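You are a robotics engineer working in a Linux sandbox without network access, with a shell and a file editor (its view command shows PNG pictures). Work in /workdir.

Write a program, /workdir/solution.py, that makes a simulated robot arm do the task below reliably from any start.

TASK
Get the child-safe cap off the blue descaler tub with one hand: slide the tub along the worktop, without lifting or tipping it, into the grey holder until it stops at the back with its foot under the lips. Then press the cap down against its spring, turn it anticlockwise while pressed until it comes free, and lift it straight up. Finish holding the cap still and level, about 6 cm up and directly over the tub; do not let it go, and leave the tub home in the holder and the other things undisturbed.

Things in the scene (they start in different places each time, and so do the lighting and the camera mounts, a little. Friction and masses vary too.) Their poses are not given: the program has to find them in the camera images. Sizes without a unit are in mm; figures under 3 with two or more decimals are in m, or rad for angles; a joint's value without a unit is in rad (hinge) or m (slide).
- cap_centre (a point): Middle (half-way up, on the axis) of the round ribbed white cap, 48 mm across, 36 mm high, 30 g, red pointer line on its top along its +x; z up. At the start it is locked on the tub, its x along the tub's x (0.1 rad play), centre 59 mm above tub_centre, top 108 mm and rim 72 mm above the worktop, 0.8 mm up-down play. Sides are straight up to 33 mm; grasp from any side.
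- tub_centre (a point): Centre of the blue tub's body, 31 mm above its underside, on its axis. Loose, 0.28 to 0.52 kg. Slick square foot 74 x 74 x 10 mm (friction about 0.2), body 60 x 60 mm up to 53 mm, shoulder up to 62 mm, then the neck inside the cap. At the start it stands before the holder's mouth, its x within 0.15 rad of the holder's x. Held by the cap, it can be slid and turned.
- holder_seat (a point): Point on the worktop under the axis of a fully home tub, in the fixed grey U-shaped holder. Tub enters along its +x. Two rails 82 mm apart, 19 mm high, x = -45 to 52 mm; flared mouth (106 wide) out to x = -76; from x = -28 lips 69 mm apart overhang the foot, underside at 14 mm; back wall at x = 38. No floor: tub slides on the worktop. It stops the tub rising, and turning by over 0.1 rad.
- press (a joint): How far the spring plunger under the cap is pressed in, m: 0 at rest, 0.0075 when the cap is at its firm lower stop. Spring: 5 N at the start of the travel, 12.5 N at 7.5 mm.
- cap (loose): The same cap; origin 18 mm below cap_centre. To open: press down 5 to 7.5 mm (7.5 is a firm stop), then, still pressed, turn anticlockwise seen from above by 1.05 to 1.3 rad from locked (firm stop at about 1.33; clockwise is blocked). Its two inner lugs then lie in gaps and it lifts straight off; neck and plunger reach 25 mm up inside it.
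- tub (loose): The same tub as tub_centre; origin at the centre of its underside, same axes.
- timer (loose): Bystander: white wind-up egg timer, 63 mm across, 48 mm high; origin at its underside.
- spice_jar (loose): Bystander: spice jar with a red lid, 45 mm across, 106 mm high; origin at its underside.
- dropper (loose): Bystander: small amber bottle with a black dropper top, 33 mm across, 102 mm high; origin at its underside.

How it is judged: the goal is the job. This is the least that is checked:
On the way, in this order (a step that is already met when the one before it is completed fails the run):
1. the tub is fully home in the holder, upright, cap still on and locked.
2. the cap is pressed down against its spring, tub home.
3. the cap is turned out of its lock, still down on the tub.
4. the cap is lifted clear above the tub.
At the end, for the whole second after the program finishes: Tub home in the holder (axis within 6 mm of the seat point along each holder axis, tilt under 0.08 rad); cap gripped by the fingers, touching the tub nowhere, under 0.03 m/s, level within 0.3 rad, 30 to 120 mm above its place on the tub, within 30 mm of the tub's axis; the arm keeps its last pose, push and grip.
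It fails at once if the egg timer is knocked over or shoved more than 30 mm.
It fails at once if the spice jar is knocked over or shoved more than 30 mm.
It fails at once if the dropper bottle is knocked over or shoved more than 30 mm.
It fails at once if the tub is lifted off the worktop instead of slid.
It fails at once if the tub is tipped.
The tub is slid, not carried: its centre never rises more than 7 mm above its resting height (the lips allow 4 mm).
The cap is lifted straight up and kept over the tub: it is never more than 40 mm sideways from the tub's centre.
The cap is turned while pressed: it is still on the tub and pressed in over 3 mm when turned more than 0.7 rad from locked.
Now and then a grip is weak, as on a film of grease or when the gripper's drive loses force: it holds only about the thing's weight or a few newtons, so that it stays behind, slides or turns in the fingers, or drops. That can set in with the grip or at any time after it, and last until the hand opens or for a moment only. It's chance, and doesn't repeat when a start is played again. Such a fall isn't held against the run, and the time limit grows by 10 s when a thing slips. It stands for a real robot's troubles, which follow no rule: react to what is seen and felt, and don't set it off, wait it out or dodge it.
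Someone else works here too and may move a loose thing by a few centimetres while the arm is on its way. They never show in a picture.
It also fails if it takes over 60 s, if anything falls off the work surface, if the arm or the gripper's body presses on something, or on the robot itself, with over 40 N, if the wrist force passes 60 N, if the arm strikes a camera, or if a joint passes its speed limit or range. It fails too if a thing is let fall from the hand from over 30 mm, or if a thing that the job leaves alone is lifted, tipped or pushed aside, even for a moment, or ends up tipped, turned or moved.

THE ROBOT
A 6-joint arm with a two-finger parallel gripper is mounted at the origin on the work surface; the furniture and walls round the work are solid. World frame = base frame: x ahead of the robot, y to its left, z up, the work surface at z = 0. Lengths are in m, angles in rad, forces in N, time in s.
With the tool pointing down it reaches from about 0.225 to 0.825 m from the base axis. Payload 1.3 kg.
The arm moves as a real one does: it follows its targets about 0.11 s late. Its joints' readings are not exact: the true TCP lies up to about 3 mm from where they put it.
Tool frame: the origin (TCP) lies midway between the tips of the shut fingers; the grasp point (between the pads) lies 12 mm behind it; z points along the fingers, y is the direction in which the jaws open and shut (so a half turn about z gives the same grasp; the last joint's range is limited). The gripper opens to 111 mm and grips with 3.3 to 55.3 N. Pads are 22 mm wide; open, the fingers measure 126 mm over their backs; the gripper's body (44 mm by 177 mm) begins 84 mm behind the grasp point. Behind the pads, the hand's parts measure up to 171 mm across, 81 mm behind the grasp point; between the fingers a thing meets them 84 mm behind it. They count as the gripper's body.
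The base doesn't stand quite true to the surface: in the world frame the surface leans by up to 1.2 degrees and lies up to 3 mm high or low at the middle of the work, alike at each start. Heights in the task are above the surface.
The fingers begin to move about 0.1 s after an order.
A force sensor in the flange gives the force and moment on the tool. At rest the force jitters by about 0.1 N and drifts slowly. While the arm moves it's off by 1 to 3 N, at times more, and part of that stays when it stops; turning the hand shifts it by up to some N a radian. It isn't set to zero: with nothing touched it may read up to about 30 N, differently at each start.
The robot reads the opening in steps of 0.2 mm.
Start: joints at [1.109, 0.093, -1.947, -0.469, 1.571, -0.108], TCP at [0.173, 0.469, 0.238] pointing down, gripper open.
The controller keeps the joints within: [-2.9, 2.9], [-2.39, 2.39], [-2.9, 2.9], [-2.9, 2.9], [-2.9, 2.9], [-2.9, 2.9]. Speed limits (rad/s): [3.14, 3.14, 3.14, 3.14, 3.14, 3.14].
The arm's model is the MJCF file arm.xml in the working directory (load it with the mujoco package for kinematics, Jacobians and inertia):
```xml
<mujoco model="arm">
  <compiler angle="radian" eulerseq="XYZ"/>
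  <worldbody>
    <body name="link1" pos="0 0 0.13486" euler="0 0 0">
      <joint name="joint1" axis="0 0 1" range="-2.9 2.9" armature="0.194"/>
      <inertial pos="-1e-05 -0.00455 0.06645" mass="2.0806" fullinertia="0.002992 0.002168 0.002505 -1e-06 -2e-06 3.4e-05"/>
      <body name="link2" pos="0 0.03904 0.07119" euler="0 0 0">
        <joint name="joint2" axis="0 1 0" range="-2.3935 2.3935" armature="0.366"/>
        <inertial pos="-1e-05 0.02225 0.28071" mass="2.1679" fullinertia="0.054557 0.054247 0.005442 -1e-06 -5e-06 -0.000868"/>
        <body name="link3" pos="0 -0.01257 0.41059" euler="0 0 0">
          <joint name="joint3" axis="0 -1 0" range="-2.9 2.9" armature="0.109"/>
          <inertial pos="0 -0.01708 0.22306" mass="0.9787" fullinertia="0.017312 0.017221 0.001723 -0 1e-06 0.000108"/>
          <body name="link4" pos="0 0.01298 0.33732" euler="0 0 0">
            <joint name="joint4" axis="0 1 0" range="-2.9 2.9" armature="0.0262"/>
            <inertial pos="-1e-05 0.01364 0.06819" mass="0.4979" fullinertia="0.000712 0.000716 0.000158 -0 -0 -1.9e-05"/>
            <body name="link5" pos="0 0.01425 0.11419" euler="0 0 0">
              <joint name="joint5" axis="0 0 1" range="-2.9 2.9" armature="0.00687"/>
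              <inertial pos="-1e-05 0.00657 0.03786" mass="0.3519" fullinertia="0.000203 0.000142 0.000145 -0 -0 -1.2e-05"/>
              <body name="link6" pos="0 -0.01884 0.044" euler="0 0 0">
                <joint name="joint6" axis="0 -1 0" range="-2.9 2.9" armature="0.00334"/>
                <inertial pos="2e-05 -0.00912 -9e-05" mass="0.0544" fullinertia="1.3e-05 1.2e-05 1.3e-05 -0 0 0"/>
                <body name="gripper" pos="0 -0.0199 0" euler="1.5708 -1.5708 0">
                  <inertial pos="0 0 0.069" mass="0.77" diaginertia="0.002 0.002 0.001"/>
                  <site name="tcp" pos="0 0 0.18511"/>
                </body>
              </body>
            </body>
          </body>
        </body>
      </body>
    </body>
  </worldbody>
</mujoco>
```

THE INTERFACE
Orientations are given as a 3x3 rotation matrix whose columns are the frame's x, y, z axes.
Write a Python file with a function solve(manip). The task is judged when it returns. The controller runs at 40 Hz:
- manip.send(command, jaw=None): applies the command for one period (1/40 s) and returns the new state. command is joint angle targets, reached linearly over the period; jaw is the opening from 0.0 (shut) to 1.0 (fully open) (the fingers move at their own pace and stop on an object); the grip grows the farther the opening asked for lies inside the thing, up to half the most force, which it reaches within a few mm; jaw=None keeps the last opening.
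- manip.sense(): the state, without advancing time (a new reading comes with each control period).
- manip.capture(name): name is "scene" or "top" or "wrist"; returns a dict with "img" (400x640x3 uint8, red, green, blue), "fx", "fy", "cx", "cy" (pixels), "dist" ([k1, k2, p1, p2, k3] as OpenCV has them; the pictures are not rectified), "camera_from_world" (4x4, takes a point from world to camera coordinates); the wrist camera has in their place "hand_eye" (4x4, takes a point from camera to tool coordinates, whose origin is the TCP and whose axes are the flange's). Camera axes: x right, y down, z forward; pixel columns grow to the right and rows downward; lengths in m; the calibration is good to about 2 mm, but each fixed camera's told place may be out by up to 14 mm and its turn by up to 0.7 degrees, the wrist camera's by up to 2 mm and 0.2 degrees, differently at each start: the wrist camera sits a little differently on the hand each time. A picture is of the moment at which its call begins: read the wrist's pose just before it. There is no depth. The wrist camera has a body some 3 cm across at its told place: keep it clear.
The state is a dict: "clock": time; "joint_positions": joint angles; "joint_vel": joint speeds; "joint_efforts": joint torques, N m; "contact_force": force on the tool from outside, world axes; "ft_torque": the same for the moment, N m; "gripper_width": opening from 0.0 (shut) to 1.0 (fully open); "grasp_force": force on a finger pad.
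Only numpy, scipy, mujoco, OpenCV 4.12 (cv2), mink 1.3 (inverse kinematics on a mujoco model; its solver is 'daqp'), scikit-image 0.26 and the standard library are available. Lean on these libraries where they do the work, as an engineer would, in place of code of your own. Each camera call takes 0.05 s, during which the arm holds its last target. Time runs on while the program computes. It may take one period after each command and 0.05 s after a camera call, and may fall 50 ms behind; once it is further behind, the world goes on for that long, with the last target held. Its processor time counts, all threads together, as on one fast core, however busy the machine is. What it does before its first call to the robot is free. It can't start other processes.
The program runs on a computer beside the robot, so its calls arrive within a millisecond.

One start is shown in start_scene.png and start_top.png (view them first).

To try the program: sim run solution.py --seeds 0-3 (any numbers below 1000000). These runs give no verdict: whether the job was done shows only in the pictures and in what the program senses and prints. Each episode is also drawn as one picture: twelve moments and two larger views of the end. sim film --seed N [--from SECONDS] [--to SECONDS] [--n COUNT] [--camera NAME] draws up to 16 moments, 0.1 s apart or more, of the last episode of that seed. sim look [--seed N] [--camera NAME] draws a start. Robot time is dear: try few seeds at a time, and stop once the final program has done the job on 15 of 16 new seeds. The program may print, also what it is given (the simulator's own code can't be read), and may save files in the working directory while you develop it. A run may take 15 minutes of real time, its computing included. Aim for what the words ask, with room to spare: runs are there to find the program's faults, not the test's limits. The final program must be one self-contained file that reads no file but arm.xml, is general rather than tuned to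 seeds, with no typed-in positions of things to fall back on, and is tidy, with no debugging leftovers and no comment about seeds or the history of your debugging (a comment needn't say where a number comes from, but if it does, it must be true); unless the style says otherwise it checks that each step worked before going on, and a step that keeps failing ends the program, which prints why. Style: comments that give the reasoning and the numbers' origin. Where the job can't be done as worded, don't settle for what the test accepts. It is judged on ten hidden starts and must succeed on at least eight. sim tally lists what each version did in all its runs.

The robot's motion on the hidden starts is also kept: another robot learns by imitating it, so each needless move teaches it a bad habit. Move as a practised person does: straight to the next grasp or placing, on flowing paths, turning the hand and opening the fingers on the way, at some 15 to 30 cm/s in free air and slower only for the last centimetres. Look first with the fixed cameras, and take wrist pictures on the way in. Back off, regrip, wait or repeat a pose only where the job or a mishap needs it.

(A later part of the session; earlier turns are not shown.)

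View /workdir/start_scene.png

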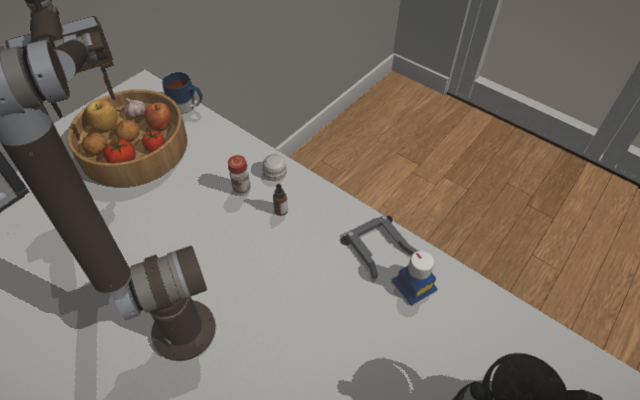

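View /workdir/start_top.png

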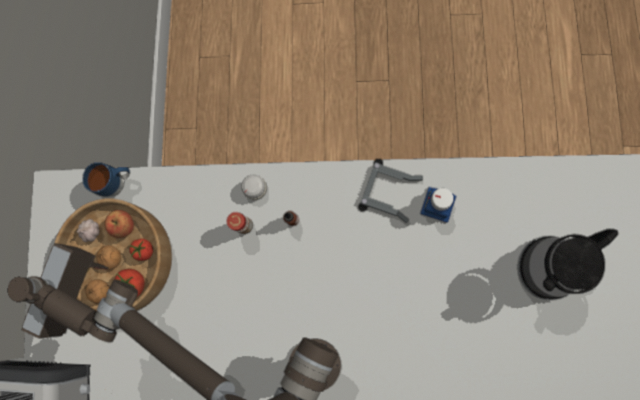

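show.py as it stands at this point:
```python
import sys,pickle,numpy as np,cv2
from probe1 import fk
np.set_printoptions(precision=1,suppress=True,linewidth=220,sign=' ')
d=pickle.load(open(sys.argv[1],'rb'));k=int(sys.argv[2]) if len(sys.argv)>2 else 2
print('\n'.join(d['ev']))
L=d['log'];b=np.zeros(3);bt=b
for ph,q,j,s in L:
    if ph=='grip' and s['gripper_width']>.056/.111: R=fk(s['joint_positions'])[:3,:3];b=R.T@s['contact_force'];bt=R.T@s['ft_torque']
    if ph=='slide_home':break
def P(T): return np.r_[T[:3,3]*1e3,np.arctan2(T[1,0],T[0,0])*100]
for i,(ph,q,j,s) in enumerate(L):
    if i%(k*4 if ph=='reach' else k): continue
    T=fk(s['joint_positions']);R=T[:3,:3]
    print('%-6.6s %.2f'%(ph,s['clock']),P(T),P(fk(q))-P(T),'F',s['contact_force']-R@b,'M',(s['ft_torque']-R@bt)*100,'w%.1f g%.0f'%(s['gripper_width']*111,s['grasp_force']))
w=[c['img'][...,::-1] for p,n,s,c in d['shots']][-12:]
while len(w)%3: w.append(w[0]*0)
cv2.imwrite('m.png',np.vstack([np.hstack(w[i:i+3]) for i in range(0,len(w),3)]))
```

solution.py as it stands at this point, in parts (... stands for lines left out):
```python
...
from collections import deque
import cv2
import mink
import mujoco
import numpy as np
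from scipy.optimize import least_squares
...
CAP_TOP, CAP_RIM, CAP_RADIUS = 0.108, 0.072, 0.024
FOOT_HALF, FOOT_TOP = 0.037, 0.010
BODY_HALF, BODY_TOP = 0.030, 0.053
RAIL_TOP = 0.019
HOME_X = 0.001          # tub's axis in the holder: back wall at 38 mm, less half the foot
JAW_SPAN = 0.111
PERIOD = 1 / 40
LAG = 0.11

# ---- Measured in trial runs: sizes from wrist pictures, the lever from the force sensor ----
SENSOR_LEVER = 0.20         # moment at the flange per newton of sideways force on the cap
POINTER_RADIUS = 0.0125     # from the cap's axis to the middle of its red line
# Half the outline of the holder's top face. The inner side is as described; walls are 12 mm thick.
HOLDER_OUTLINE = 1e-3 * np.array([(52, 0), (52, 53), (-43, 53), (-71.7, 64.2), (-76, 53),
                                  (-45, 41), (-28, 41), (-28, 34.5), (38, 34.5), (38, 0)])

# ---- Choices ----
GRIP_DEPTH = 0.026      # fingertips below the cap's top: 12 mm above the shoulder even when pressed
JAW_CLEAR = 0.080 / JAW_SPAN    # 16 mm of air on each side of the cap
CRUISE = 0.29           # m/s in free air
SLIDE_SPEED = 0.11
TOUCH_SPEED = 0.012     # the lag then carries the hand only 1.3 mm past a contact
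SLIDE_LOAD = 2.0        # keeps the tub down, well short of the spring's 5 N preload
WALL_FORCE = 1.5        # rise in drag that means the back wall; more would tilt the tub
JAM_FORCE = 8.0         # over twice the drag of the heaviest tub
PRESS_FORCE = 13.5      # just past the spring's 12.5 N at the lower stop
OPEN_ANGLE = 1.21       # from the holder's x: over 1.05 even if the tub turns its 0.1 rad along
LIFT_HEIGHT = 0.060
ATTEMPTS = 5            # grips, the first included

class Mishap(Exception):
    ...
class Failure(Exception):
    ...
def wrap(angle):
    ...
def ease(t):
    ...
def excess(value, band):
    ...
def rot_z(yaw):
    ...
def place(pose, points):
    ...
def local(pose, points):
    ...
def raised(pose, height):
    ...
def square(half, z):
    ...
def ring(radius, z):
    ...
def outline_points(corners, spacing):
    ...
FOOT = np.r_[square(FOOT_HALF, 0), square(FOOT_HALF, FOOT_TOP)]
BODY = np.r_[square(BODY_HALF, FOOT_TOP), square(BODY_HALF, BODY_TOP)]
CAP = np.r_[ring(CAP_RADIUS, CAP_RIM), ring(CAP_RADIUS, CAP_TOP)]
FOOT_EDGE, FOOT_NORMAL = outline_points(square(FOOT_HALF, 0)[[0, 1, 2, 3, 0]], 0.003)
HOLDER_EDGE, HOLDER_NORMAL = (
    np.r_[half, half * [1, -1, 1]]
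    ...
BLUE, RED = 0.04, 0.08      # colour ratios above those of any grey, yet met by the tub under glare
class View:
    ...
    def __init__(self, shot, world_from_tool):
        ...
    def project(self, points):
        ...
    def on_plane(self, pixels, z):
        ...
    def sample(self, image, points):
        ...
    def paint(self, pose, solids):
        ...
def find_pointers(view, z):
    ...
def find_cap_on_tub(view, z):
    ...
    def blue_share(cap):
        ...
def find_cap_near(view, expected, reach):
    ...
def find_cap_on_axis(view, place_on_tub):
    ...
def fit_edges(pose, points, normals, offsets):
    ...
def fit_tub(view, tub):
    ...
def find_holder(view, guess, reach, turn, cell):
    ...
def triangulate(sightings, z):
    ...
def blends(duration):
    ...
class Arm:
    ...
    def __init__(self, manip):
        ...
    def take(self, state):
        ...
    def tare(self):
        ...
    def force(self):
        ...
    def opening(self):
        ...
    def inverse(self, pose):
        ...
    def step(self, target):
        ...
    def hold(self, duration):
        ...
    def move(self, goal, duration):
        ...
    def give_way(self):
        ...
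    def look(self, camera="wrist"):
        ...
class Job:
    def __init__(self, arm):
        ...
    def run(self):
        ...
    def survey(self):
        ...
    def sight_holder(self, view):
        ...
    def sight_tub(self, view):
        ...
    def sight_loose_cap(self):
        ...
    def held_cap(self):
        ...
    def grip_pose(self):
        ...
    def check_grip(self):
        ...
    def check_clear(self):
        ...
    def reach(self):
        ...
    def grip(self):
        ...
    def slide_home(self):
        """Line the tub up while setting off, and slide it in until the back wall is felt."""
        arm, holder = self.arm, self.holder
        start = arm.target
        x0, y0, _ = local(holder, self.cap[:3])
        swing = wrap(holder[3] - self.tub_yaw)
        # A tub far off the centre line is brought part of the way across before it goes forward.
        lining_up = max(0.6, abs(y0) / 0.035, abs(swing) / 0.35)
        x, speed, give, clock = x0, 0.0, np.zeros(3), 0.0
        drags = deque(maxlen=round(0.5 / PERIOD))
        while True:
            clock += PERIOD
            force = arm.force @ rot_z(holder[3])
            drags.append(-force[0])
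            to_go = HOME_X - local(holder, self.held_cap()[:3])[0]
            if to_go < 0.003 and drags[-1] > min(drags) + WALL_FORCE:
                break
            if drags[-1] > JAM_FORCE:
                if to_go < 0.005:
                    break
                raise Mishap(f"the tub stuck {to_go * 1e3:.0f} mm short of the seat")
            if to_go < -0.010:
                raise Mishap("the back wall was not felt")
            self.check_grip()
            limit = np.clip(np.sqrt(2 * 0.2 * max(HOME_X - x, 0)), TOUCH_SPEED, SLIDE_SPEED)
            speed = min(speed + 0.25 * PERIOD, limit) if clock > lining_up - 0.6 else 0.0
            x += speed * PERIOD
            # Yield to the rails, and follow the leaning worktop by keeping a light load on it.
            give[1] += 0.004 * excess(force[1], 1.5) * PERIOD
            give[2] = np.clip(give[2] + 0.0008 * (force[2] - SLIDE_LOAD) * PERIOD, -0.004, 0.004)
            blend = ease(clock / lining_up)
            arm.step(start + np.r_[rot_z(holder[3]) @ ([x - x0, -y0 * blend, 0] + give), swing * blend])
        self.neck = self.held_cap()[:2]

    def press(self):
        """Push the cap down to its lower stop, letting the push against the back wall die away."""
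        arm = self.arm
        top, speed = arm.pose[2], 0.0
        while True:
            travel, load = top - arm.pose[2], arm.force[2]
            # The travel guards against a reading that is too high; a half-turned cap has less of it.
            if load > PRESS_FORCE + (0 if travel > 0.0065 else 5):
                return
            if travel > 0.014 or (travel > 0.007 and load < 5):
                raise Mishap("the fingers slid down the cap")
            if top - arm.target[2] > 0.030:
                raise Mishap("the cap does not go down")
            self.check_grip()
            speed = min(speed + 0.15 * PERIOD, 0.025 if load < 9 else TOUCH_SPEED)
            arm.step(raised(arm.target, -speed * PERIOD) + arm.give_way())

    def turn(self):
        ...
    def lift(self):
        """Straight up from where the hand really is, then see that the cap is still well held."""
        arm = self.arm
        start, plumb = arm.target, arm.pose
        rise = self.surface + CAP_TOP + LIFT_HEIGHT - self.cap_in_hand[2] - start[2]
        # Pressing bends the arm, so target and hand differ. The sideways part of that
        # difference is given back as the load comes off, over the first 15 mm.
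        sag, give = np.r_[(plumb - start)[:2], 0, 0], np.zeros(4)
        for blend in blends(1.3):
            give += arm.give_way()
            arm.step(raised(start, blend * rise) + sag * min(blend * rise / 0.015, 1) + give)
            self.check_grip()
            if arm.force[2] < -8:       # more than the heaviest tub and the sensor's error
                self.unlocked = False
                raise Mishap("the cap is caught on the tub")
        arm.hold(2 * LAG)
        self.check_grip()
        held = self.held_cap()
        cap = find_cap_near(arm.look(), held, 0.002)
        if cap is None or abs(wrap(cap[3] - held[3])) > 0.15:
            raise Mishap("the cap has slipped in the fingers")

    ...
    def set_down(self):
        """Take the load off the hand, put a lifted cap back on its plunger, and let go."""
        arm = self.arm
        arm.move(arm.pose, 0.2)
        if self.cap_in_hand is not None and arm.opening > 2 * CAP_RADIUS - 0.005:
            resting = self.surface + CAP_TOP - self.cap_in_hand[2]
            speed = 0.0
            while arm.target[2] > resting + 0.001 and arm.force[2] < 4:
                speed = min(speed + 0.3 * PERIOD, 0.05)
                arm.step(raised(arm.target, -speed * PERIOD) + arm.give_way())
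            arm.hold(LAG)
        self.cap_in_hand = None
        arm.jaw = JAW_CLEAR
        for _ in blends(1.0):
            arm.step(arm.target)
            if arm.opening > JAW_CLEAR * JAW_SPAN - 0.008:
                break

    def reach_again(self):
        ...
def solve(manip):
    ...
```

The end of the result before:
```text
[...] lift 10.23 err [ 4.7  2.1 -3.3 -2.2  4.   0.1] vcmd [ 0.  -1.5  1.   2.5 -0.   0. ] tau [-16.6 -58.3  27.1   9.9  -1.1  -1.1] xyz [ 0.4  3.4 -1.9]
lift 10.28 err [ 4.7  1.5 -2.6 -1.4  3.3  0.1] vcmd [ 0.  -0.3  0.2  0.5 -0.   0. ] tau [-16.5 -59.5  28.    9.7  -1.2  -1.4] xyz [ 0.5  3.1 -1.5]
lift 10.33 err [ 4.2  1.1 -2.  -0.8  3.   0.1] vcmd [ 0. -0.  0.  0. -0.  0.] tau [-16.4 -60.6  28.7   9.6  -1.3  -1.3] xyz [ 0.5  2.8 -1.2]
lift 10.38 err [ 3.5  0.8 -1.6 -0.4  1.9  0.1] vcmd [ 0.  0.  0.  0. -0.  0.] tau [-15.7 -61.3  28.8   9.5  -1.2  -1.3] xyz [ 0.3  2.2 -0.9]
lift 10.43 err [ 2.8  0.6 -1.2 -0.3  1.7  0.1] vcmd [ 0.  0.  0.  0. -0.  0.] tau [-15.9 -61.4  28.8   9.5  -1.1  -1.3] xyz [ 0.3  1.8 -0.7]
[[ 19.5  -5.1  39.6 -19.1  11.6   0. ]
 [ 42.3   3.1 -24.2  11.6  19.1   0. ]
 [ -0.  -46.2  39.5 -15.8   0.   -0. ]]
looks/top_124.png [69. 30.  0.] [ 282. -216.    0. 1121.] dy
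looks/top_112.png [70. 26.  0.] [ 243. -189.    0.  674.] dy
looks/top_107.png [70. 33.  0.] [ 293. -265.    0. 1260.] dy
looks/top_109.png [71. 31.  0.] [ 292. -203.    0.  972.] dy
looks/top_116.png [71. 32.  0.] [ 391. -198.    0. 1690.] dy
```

```bash
cd /workdir; cat > ed.py <<'E'
s=open('solution.py').read()
def rep(a,b):
    global s
    assert s.count(a)==1,(s.count(a),a); s=s.replace(a,b)
rep('''# ---- Measured in trial runs: sizes from wrist pictures, the lever from the force sensor ----
SENSOR_LEVER = 0.20         # moment at the flange per newton of sideways force on the cap
''','''# ---- Measured in trial runs, from the arm's sensors and wrist pictures ----
SENSOR_LEVER = 0.20         # moment at the flange per newton of sideways force on the cap
PRESS_SPLAY = 0.5           # how far the arm bends outward per unit of downward order on the spring
''')
rep('WALL_FORCE = 1.5 ','WALL_FORCE = 1.1 ')
rep('to_go < 0.003 and','to_go < 0.001 and')
rep('''        """Push the cap down to its lower stop, letting the push against the back wall die away."""
        arm = self.arm
        top, speed = arm.pose[2], 0.0
''','''        """Push the cap straight down to its lower stop, with no side load left on the tub."""
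        arm = self.arm
        top, speed = arm.pose[2], 0.0
        way = np.r_[-PRESS_SPLAY * arm.pose[:2] / np.linalg.norm(arm.pose[:2]), -1, 0]
        # The target's lead over the hand is what still pushes the tub against the back wall.
        lead = np.r_[(arm.target - arm.pose)[:2], 0, 0]
''')
rep('''            arm.step(raised(arm.target, -speed * PERIOD) + arm.give_way())

    def turn''','''            arm.step(arm.target + way * speed * PERIOD - 0.3 * lead + arm.give_way())
            lead *= 0.7

    def turn''')
rep('''        sag, give = np.r_[(plumb - start)[:2], 0, 0], np.zeros(4)
        for blend in blends(1.3):
            give += arm.give_way()
            arm.step(raised(start, blend * rise) + sag * min(blend * rise / 0.015, 1) + give)
''','''        sag, give = np.r_[(plumb - start)[:2], 0, 0], np.zeros(4)
        height, speed = 0.0, 0.0
        while height < rise:
            # Gently while the neck is still inside the cap, since the tub is easily dragged.
            on_neck = self.held_cap()[2] < self.surface + CAP_TOP + 0.018
            limit = min(0.04 if on_neck else 0.12, np.sqrt(2 * 0.25 * (rise - height)) + 0.004)
            speed = min(speed + 0.25 * PERIOD, limit)
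            height = min(height + speed * PERIOD, rise)
            give += arm.give_way() + np.r_[2.0 * (plumb - arm.pose)[:2] * PERIOD, 0, 0]
            arm.step(raised(start, height) + sag * min(height / 0.020, 1) + give)
''')
open('solution.py','w').write(s)
E
python ed.py; python mkdev.py; sim run dev.py --seeds 100; python show.py $(ls data/r_*|tail -1) 3 | grep -v '^reach' | awk 'NR<8||NR>28'
```

View /workdir/m.png

```text
seed 100: ran (12.37 s)
  peaks (forces smoothed over 0.04 s; joint_speed as a share of its limit): {'wrist_N': 22.15, 'joint_speed': 0.53}
  printed:
    Done: the tub is home and the cap is held above it.
    data/r_1799218989.784.pkl
seed 100 drawn, picture: /workdir/pics/film_9_100.png
1 run
survey t=0.00 cap [ 397.2 -272.7  108.  1350. ] tubyaw 1350.0 holder [ 439.  -157.3    0.  1214.7] inhand None
sight_tub t=2.25 cap [ 399.6 -255.9  108.  1377. ] tubyaw 1343.8 holder [ 439.  -157.3    0.  1214.7] inhand None
sight_holder t=2.25 cap [ 399.6 -255.9  108.  1377. ] tubyaw 1343.8 holder [ 444.  -138.6   -0.  1207.2] inhand None
sight_tub t=2.77 cap [ 400.3 -251.2  113.7 1371.4] tubyaw 1342.4 holder [ 444.  -138.6   -0.  1207.2] inhand None
sight_holder t=2.77 cap [ 400.3 -251.2  113.7 1371.4] tubyaw 1342.4 holder [ 444.  -139.6    5.7 1232.7] inhand None
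sight_tub t=3.40 cap [ 400.8 -250.3  114.9 1330.9] tubyaw 1345.3 holder [ 444.  -139.6    5.7 1232.7] inhand None
grip t=4.38 cap [ 401.1 -250.6  114.9 1320.8] tubyaw 1345.3 holder [ 444.  -139.6    5.7 1232.7] inhand [  -0.    -0.8   25.9 1558.9]
slide_ 5.67 [ 438.2 -157.8   88.1  -34.8] [ 2.5  9.9  1.2 -0.2] F [ 0.4 -1.9  3.1] M [-39.2  12.3   1.2] w47.5 g28
slide_ 5.75 [ 439.8 -151.3   88.1  -34.8] [ 2.3  7.5  1.3 -0.2] F [ 0.7 -1.9  2.6] M [-37.9   9.7  -0. ] w47.5 g28
slide_ 5.83 [ 441.1 -145.9   88.1  -34.8] [ 2.1  5.1  1.3 -0.2] F [ 1.1 -1.6  2.2] M [-35.9   7.5   1.8] w47.5 g28
slide_ 5.90 [ 442.1 -141.9   88.1  -34.8] [ 1.7  2.9  1.3 -0.2] F [ 1.6 -1.2  0.5] M [-32.1   6.2   0.8] w47.5 g28
slide_ 5.97 [ 442.8 -139.3   88.1  -34.8] [ 1.4  1.2  1.3 -0.2] F [ 0.8 -1.2  0.9] M [-28.1   8.2   0.2] w47.5 g28
slide_ 6.05 [ 443.1 -137.8   88.1  -34.9] [ 1.3  0.6  1.2 -0.1] F [ 0.6 -1.1  0.7] M [-28.    7.2   0.9] w47.5 g28
slide_ 6.12 [ 443.4 -136.9   88.1  -34.9] [ 1.4  0.6  1.1 -0.1] F [ 0.7 -1.3  0.4] M [-29.4   7.1  -1.2] w47.5 g28
slide_ 6.20 [ 443.6 -136.1   88.1  -34.9] [ 1.4  0.6  1.  -0.1] F [ 0.9 -0.7  0. ] M [-27.1   8.9   1.4] w47.5 g28
slide_ 6.28 [ 443.8 -135.3   88.1  -35. ] [ 1.5  0.6  0.9 -0. ] F [ 0.7 -0.7  0.1] M [-26.4   7.7   1.6] w47.5 g28
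slide_ 6.35 [ 444.1 -134.5   88.1  -35. ] [ 1.5  0.7  0.8 -0. ] F [ 0.5 -1.1  0.1] M [-29.2   7.2  -0.2] w47.5 g28
slide_ 6.42 [ 444.3 -133.6   88.1  -35. ] [ 1.6  0.7  0.8 -0. ] F [ 0.1 -1.1 -0.1] M [-26.6   6.9  -0.3] w47.5 g28
slide_ 6.50 [ 444.6 -132.7   88.1  -35. ] [ 1.6  0.6  0.6 -0. ] F [ 0.4 -0.7  0.2] M [-25.    8.    0.8] w47.5 g28
slide_ 6.58 [ 444.6 -132.3   88.1  -35.1] [ 1.9  1.1  0.5  0.1] F [-0.2 -1.5  0.5] M [-35.7  19.2  -0.6] w47.5 g28
slide_ 6.65 [ 444.7 -131.9   88.1  -36.1] [ 2.1  1.5  0.4  1.1] F [-0.8 -1.4  1.1] M [-38.7  38.2  -0.6] w47.5 g28
slide_ 6.72 [ 445.  -131.3   88.2  -36.2] [ 2.2  1.7  0.4  1.2] F [-0.5 -1.7  0.4] M [-43.6  44.8  -1. ] w47.5 g28
press  6.80 [ 445.2 -131.    88.3  -36. ] [-0.1  0.1 -0.3  1. ] F [-1.9 -1.8  0.6] M [-47.8  59.7  -0.7] w47.7 g28
press  6.88 [ 445.5 -131.    88.4  -35.6] [-2.  -0.4 -1.9  0.6] F [-1.6 -1.4  0.1] M [-41.8  60.5  -3.3] w47.5 g28
press  6.95 [ 445.4 -130.8   88.4  -35.2] [-3.4 -0.8 -3.7  0.2] F [-1.1 -1.8  0.2] M [-49.3  42.5  -0.7] w47.5 g28
press  7.03 [ 445.2 -130.8   88.3  -34.9] [-4.4 -0.9 -5.5 -0.1] F [ 0.5 -2.3 -0.2] M [-54.6  15.7   1.2] w47.5 g28
press  7.10 [ 444.7 -131.2   88.   -33.7] [-5.  -0.7 -7.1 -1.3] F [ 1.1 -2.6  1.5] M [-53.1  12.5   0.4] w47.5 g28
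press  7.17 [ 444.7 -131.4   87.2  -33.9] [-5.9 -0.6 -8.1 -1.1] F [ 1.  -1.9  5.1] M [-39.7   9.5   1.8] w47.5 g28
press  7.25 [ 444.8 -131.4   85.8  -33.9] [-6.9 -0.6 -8.7 -1.1] F [ 1.7 -1.5  6.3] M [-31.5  -5.1  -0.4] w47.5 g28
press  7.33 [ 444.8 -131.4   84.7  -33.9] [-7.8 -0.5 -9.4 -1.1] F [ 2.  -0.9  7.5] M [-24.8 -12.9   1.9] w47.5 g28
press  7.40 [ 444.8 -131.4   83.6  -33.9] [ -8.7  -0.3 -10.2  -1.1] F [ 1.7 -0.4  8.1] M [-23.8 -19.6   1.4] w47.5 g28
press  7.47 [ 444.9 -131.4   82.5  -33.9] [ -9.6  -0.2 -10.9  -1.1] F [ 2.4 -0.3  9.5] M [-22.8 -23.2   1.4] w47.5 g28
press  7.55 [ 444.9 -131.4   81.4  -33.9] [ -9.9  -0.1 -10.8  -1.1] F [  2.2   0.5  11.1] M [-15.4 -19.   -0.9] w47.5 g28
press  7.62 [ 444.9 -131.5   80.7  -33.8] [-10.3  -0.  -10.9  -1.2] F [ 1.5 -0.2 11.8] M [-8.6 -6.9  0.6] w47.5 g28
turn   7.70 [ 445.  -131.5   80.5  -33.9] [-10.7   0.1 -11.3  -1. ] F [-2.3  1.7 16.9] M [19.9 65.2 -0.7] w47.5 g28
turn   7.78 [ 445.1 -131.5   80.5  -34. ] [-11.2   0.2 -11.3  -0.5] F [-3.5  2.2 18.3] M [27.8 86.7 -0.2] w47.5 g28
turn   7.85 [ 445.1 -131.5   80.5  -34. ] [-11.9   0.4 -11.4   1.2] F [-2.2  1.8 17. ] M [18.1 60.1 -0.2] w47.5 g28
turn   7.92 [ 445.1 -131.5   80.5  -33.4] [-12.3   0.4 -11.4   4.2] F [-0.6  1.1 16.5] M [ 8.3 34.8 -4. ] w47.5 g28
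turn   8.00 [ 445.  -131.5   80.5  -30.5] [-12.5   0.4 -11.4   7. ] F [-0.2  1.2 16.3] M [ 8.5 23.4 -4.7] w47.5 g28
turn   8.07 [ 445.  -131.4   80.5  -25.7] [-12.6   0.3 -11.4  10. ] F [-1.2  0.2 16.7] M [ 9.5 25.7 -6.5] w47.5 g28
turn   8.15 [ 444.9 -131.4   80.5  -18.7] [-12.7   0.3 -11.4  12.8] F [-2.3 -0.1 17.5] M [14.  31.5 -6.6] w47.5 g28
turn   8.22 [ 444.8 -131.4   80.5   -9.9] [-12.8   0.3 -11.4  15.2] F [-1.9 -1.4 18.9] M [13.3 33.5 -6.7] w47.5 g28
turn   8.30 [ 444.8 -131.3   80.5    0.7] [-13.    0.3 -11.4  17. ] F [-1.6 -2.  17. ] M [11.8 29.8 -3.5] w47.5 g28
turn   8.38 [ 444.8 -131.2   80.5   12.3] [-13.2   0.2 -11.4  18. ] F [-3.3 -4.3 18.6] M [12.7 36.4 -6.2] w47.5 g28
turn   8.45 [ 444.7 -131.2   80.6   24.7] [-13.4   0.2 -11.4  18.2] F [-3.  -4.6 18.6] M [12.6 39.3 -6.1] w47.5 g28
turn   8.53 [ 444.8 -131.1   80.6   37.1] [-13.7   0.2 -11.4  17.4] F [-3.2 -5.8 18.8] M [ 9.4 34.3 -6.2] w47.5 g28
turn   8.60 [ 444.7 -131.1   80.6   48.9] [-13.9   0.1 -11.4  15.9] F [-4.4 -6.3 19.5] M [10.2 44.  -7.7] w47.5 g28
turn   8.68 [ 444.7 -131.1   80.6   59.7] [-14.2   0.2 -11.5  13.7] F [-3.8 -7.5 19.7] M [12.4 47.8 -8.5] w47.5 g28
turn   8.75 [ 444.8 -131.1   80.6   68.9] [-14.6   0.1 -11.5  10.9] F [-3.1 -9.4 19.2] M [ 8.9 47.  -8. ] w47.5 g28
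turn   8.82 [ 444.8 -131.    80.6   76.1] [-14.9   0.1 -11.5   8. ] F [ -4.4 -10.4  19.8] M [ 12.3  52.8 -10.8] w47.5 g28
turn   8.90 [ 444.7 -131.1   80.7   81.3] [-15.3   0.1 -11.5   5.1] F [-4.6 -9.8 21. ] M [ 10.9  57.7 -10.2] w47.5 g28
turn   8.97 [ 444.7 -131.1   80.7   84.6] [-15.7   0.1 -11.6   2.6] F [ -3.  -10.1  19.8] M [ 5.1 39.5 -6. ] w47.5 g28
turn   9.05 [ 444.7 -131.1   80.7   86.1] [-15.9   0.1 -11.6   1.1] F [ -2.5 -10.3  18.7] M [ -3.2  24.6 -11.5] w47.5 g28
lift   9.18 [ 444.6 -131.1   80.7   86.8] [-15.2   0.1 -10.7   0.4] F [ -2.1 -10.8  17.7] M [ -7.4  17.1 -11. ] w47.5 g28
lift   9.25 [ 444.6 -131.    80.8   86.9] [-13.4   0.   -8.4   0.3] F [  0.5 -11.7  14.3] M [-29.8 -35.  -11.8] w47.5 g28
lift   9.32 [ 444.4 -131.    81.    87. ] [-10.6  -0.1  -5.5   0.3] F [  2.1 -13.3   9.6] M [-42.8 -63.6  -7. ] w47.7 g28
lift   9.40 [ 444.3 -131.    81.8   86.9] [-7.6 -0.5 -3.4  0.3] F [  2.7 -13.    9.2] M [-44.6 -69.6  -7.3] w47.7 g28
lift   9.47 [ 444.1 -130.9   82.6   86.7] [-4.4 -0.9 -1.2  0.5] F [  1.  -12.2   8.8] M [-29.6 -36.6  -7.7] w47.5 g28
lift   9.55 [ 444.  -130.9   83.2   86.6] [-1.4 -1.2  1.2  0.6] F [  1.6 -12.6   7.4] M [-35.5 -44.   -6.5] w47.5 g28
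lift   9.62 [ 443.9 -130.9   84.    86.6] [ 1.3 -1.4  3.4  0.7] F [ -2.  -11.2   7.2] M [-7.2 15.9 -7.3] w47.5 g28
lift   9.70 [ 443.9 -130.9   84.9   86.5] [ 2.7 -1.4  5.5  0.7] F [ -4.1 -11.8   6.3] M [-11.7  61.5  -5.2] w47.5 g28
lift   9.78 [ 443.8 -130.9   86.3   86.5] [ 2.5 -1.5  7.1  0.8] F [ -4.5 -11.1   4.1] M [-19.   63.2  -6.1] w47.5 g28
lift   9.85 [ 443.6 -130.8   88.3   86.5] [ 2.3 -1.7  8.1  0.8] F [ -1.5 -13.1  -1.3] M [-42.    1.7  -3. ] w47.5 g28
lift   9.93 [ 442.6 -130.7   90.1   86.6] [ 3.5 -2.1  9.4  0.7] F [ -2.  -12.6  -1.7] M [-44.1   0.7  -2.1] w47.5 g28
lift   10.00 [ 443.5 -130.8   94.    86.7] [ 2.9 -2.3  8.4  0.5] F [ -1.7 -12.6  -1.3] M [-25.8   6.8  -3.3] w47.5 g28
lift   10.07 [ 444.6 -131.2   98.2   86.9] [ 1.9 -2.1  7.3  0.3] F [ -2.2 -11.5  -1.3] M [-15.1   4.1  -2.2] w47.5 g28
lift   10.15 [ 445.1 -132.   102.    87. ] [ 1.4 -1.3  6.4  0.2] F [ -2.2 -12.   -2.4] M [-15.3  15.1  -3.9] w47.5 g28
lift   10.22 [ 445.6 -132.1  105.6   87.1] [ 0.8 -1.1  5.8  0.2] F [ -2.4 -10.5  -2.1] M [-13.8   5.1  -5.1] w47.5 g28
lift   10.30 [ 446.3 -132.4  109.6   87.2] [-0.1 -0.7  5.3  0.1] F [ -1.4 -10.9  -2.2] M [-13.8   1.4  -3.2] w47.5 g28
lift   10.38 [ 446.  -132.3  113.1   87.2] [-0.1 -0.6  6.7  0. ] F [ -2.  -11.6  -1.1] M [-13.4   3.2  -1.9] w47.5 g28
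lift   10.45 [ 445.8 -132.2  117.5   87.2] [-0.  -0.5  8.6  0. ] F [ -1.5 -11.8  -0.8] M [-14.2   5.6  -2.7] w47.5 g28
lift   10.53 [ 445.6 -132.2  123.3   87.3] [-0.  -0.4 10.2 -0. ] F [ -1.4 -11.8  -1. ] M [-12.9   2.9  -2.1] w47.5 g28
lift   10.60 [ 445.6 -132.2  130.4   87.3] [-0.2 -0.3  9.5 -0. ] F [ -1.7 -11.5  -0.1] M [-13.8   4.5  -4.1] w47.5 g28
lift   10.68 [ 445.8 -132.1  137.3   87.3] [-0.5 -0.2  7.4 -0. ] F [ -1.7 -11.5  -2.3] M [-13.6   2.6  -2.4] w47.5 g28
lift   10.75 [ 445.6 -132.1  142.8   87.3] [-0.5 -0.1  5.1 -0.1] F [ -2.5 -11.6  -1. ] M [-13.3   3.6  -3.7] w47.5 g28
lift   10.82 [ 445.4 -132.   146.6   87.3] [-0.4 -0.1  2.4 -0.1] F [ -1.5 -11.7  -0.6] M [-13.8   3.8  -2. ] w47.5 g28
lift   10.90 [ 445.3 -132.   148.6   87.3] [-0.3 -0.1  0.4 -0.1] F [ -1.9 -10.8  -1.2] M [-12.6   3.4  -3.9] w47.5 g28
lift   10.97 [ 445.  -131.9  148.8   87.3] [ 0.1 -0.2  0.2 -0.1] F [ -1.8 -11.   -1.2] M [-12.4   4.2  -2.7] w47.5 g28
```

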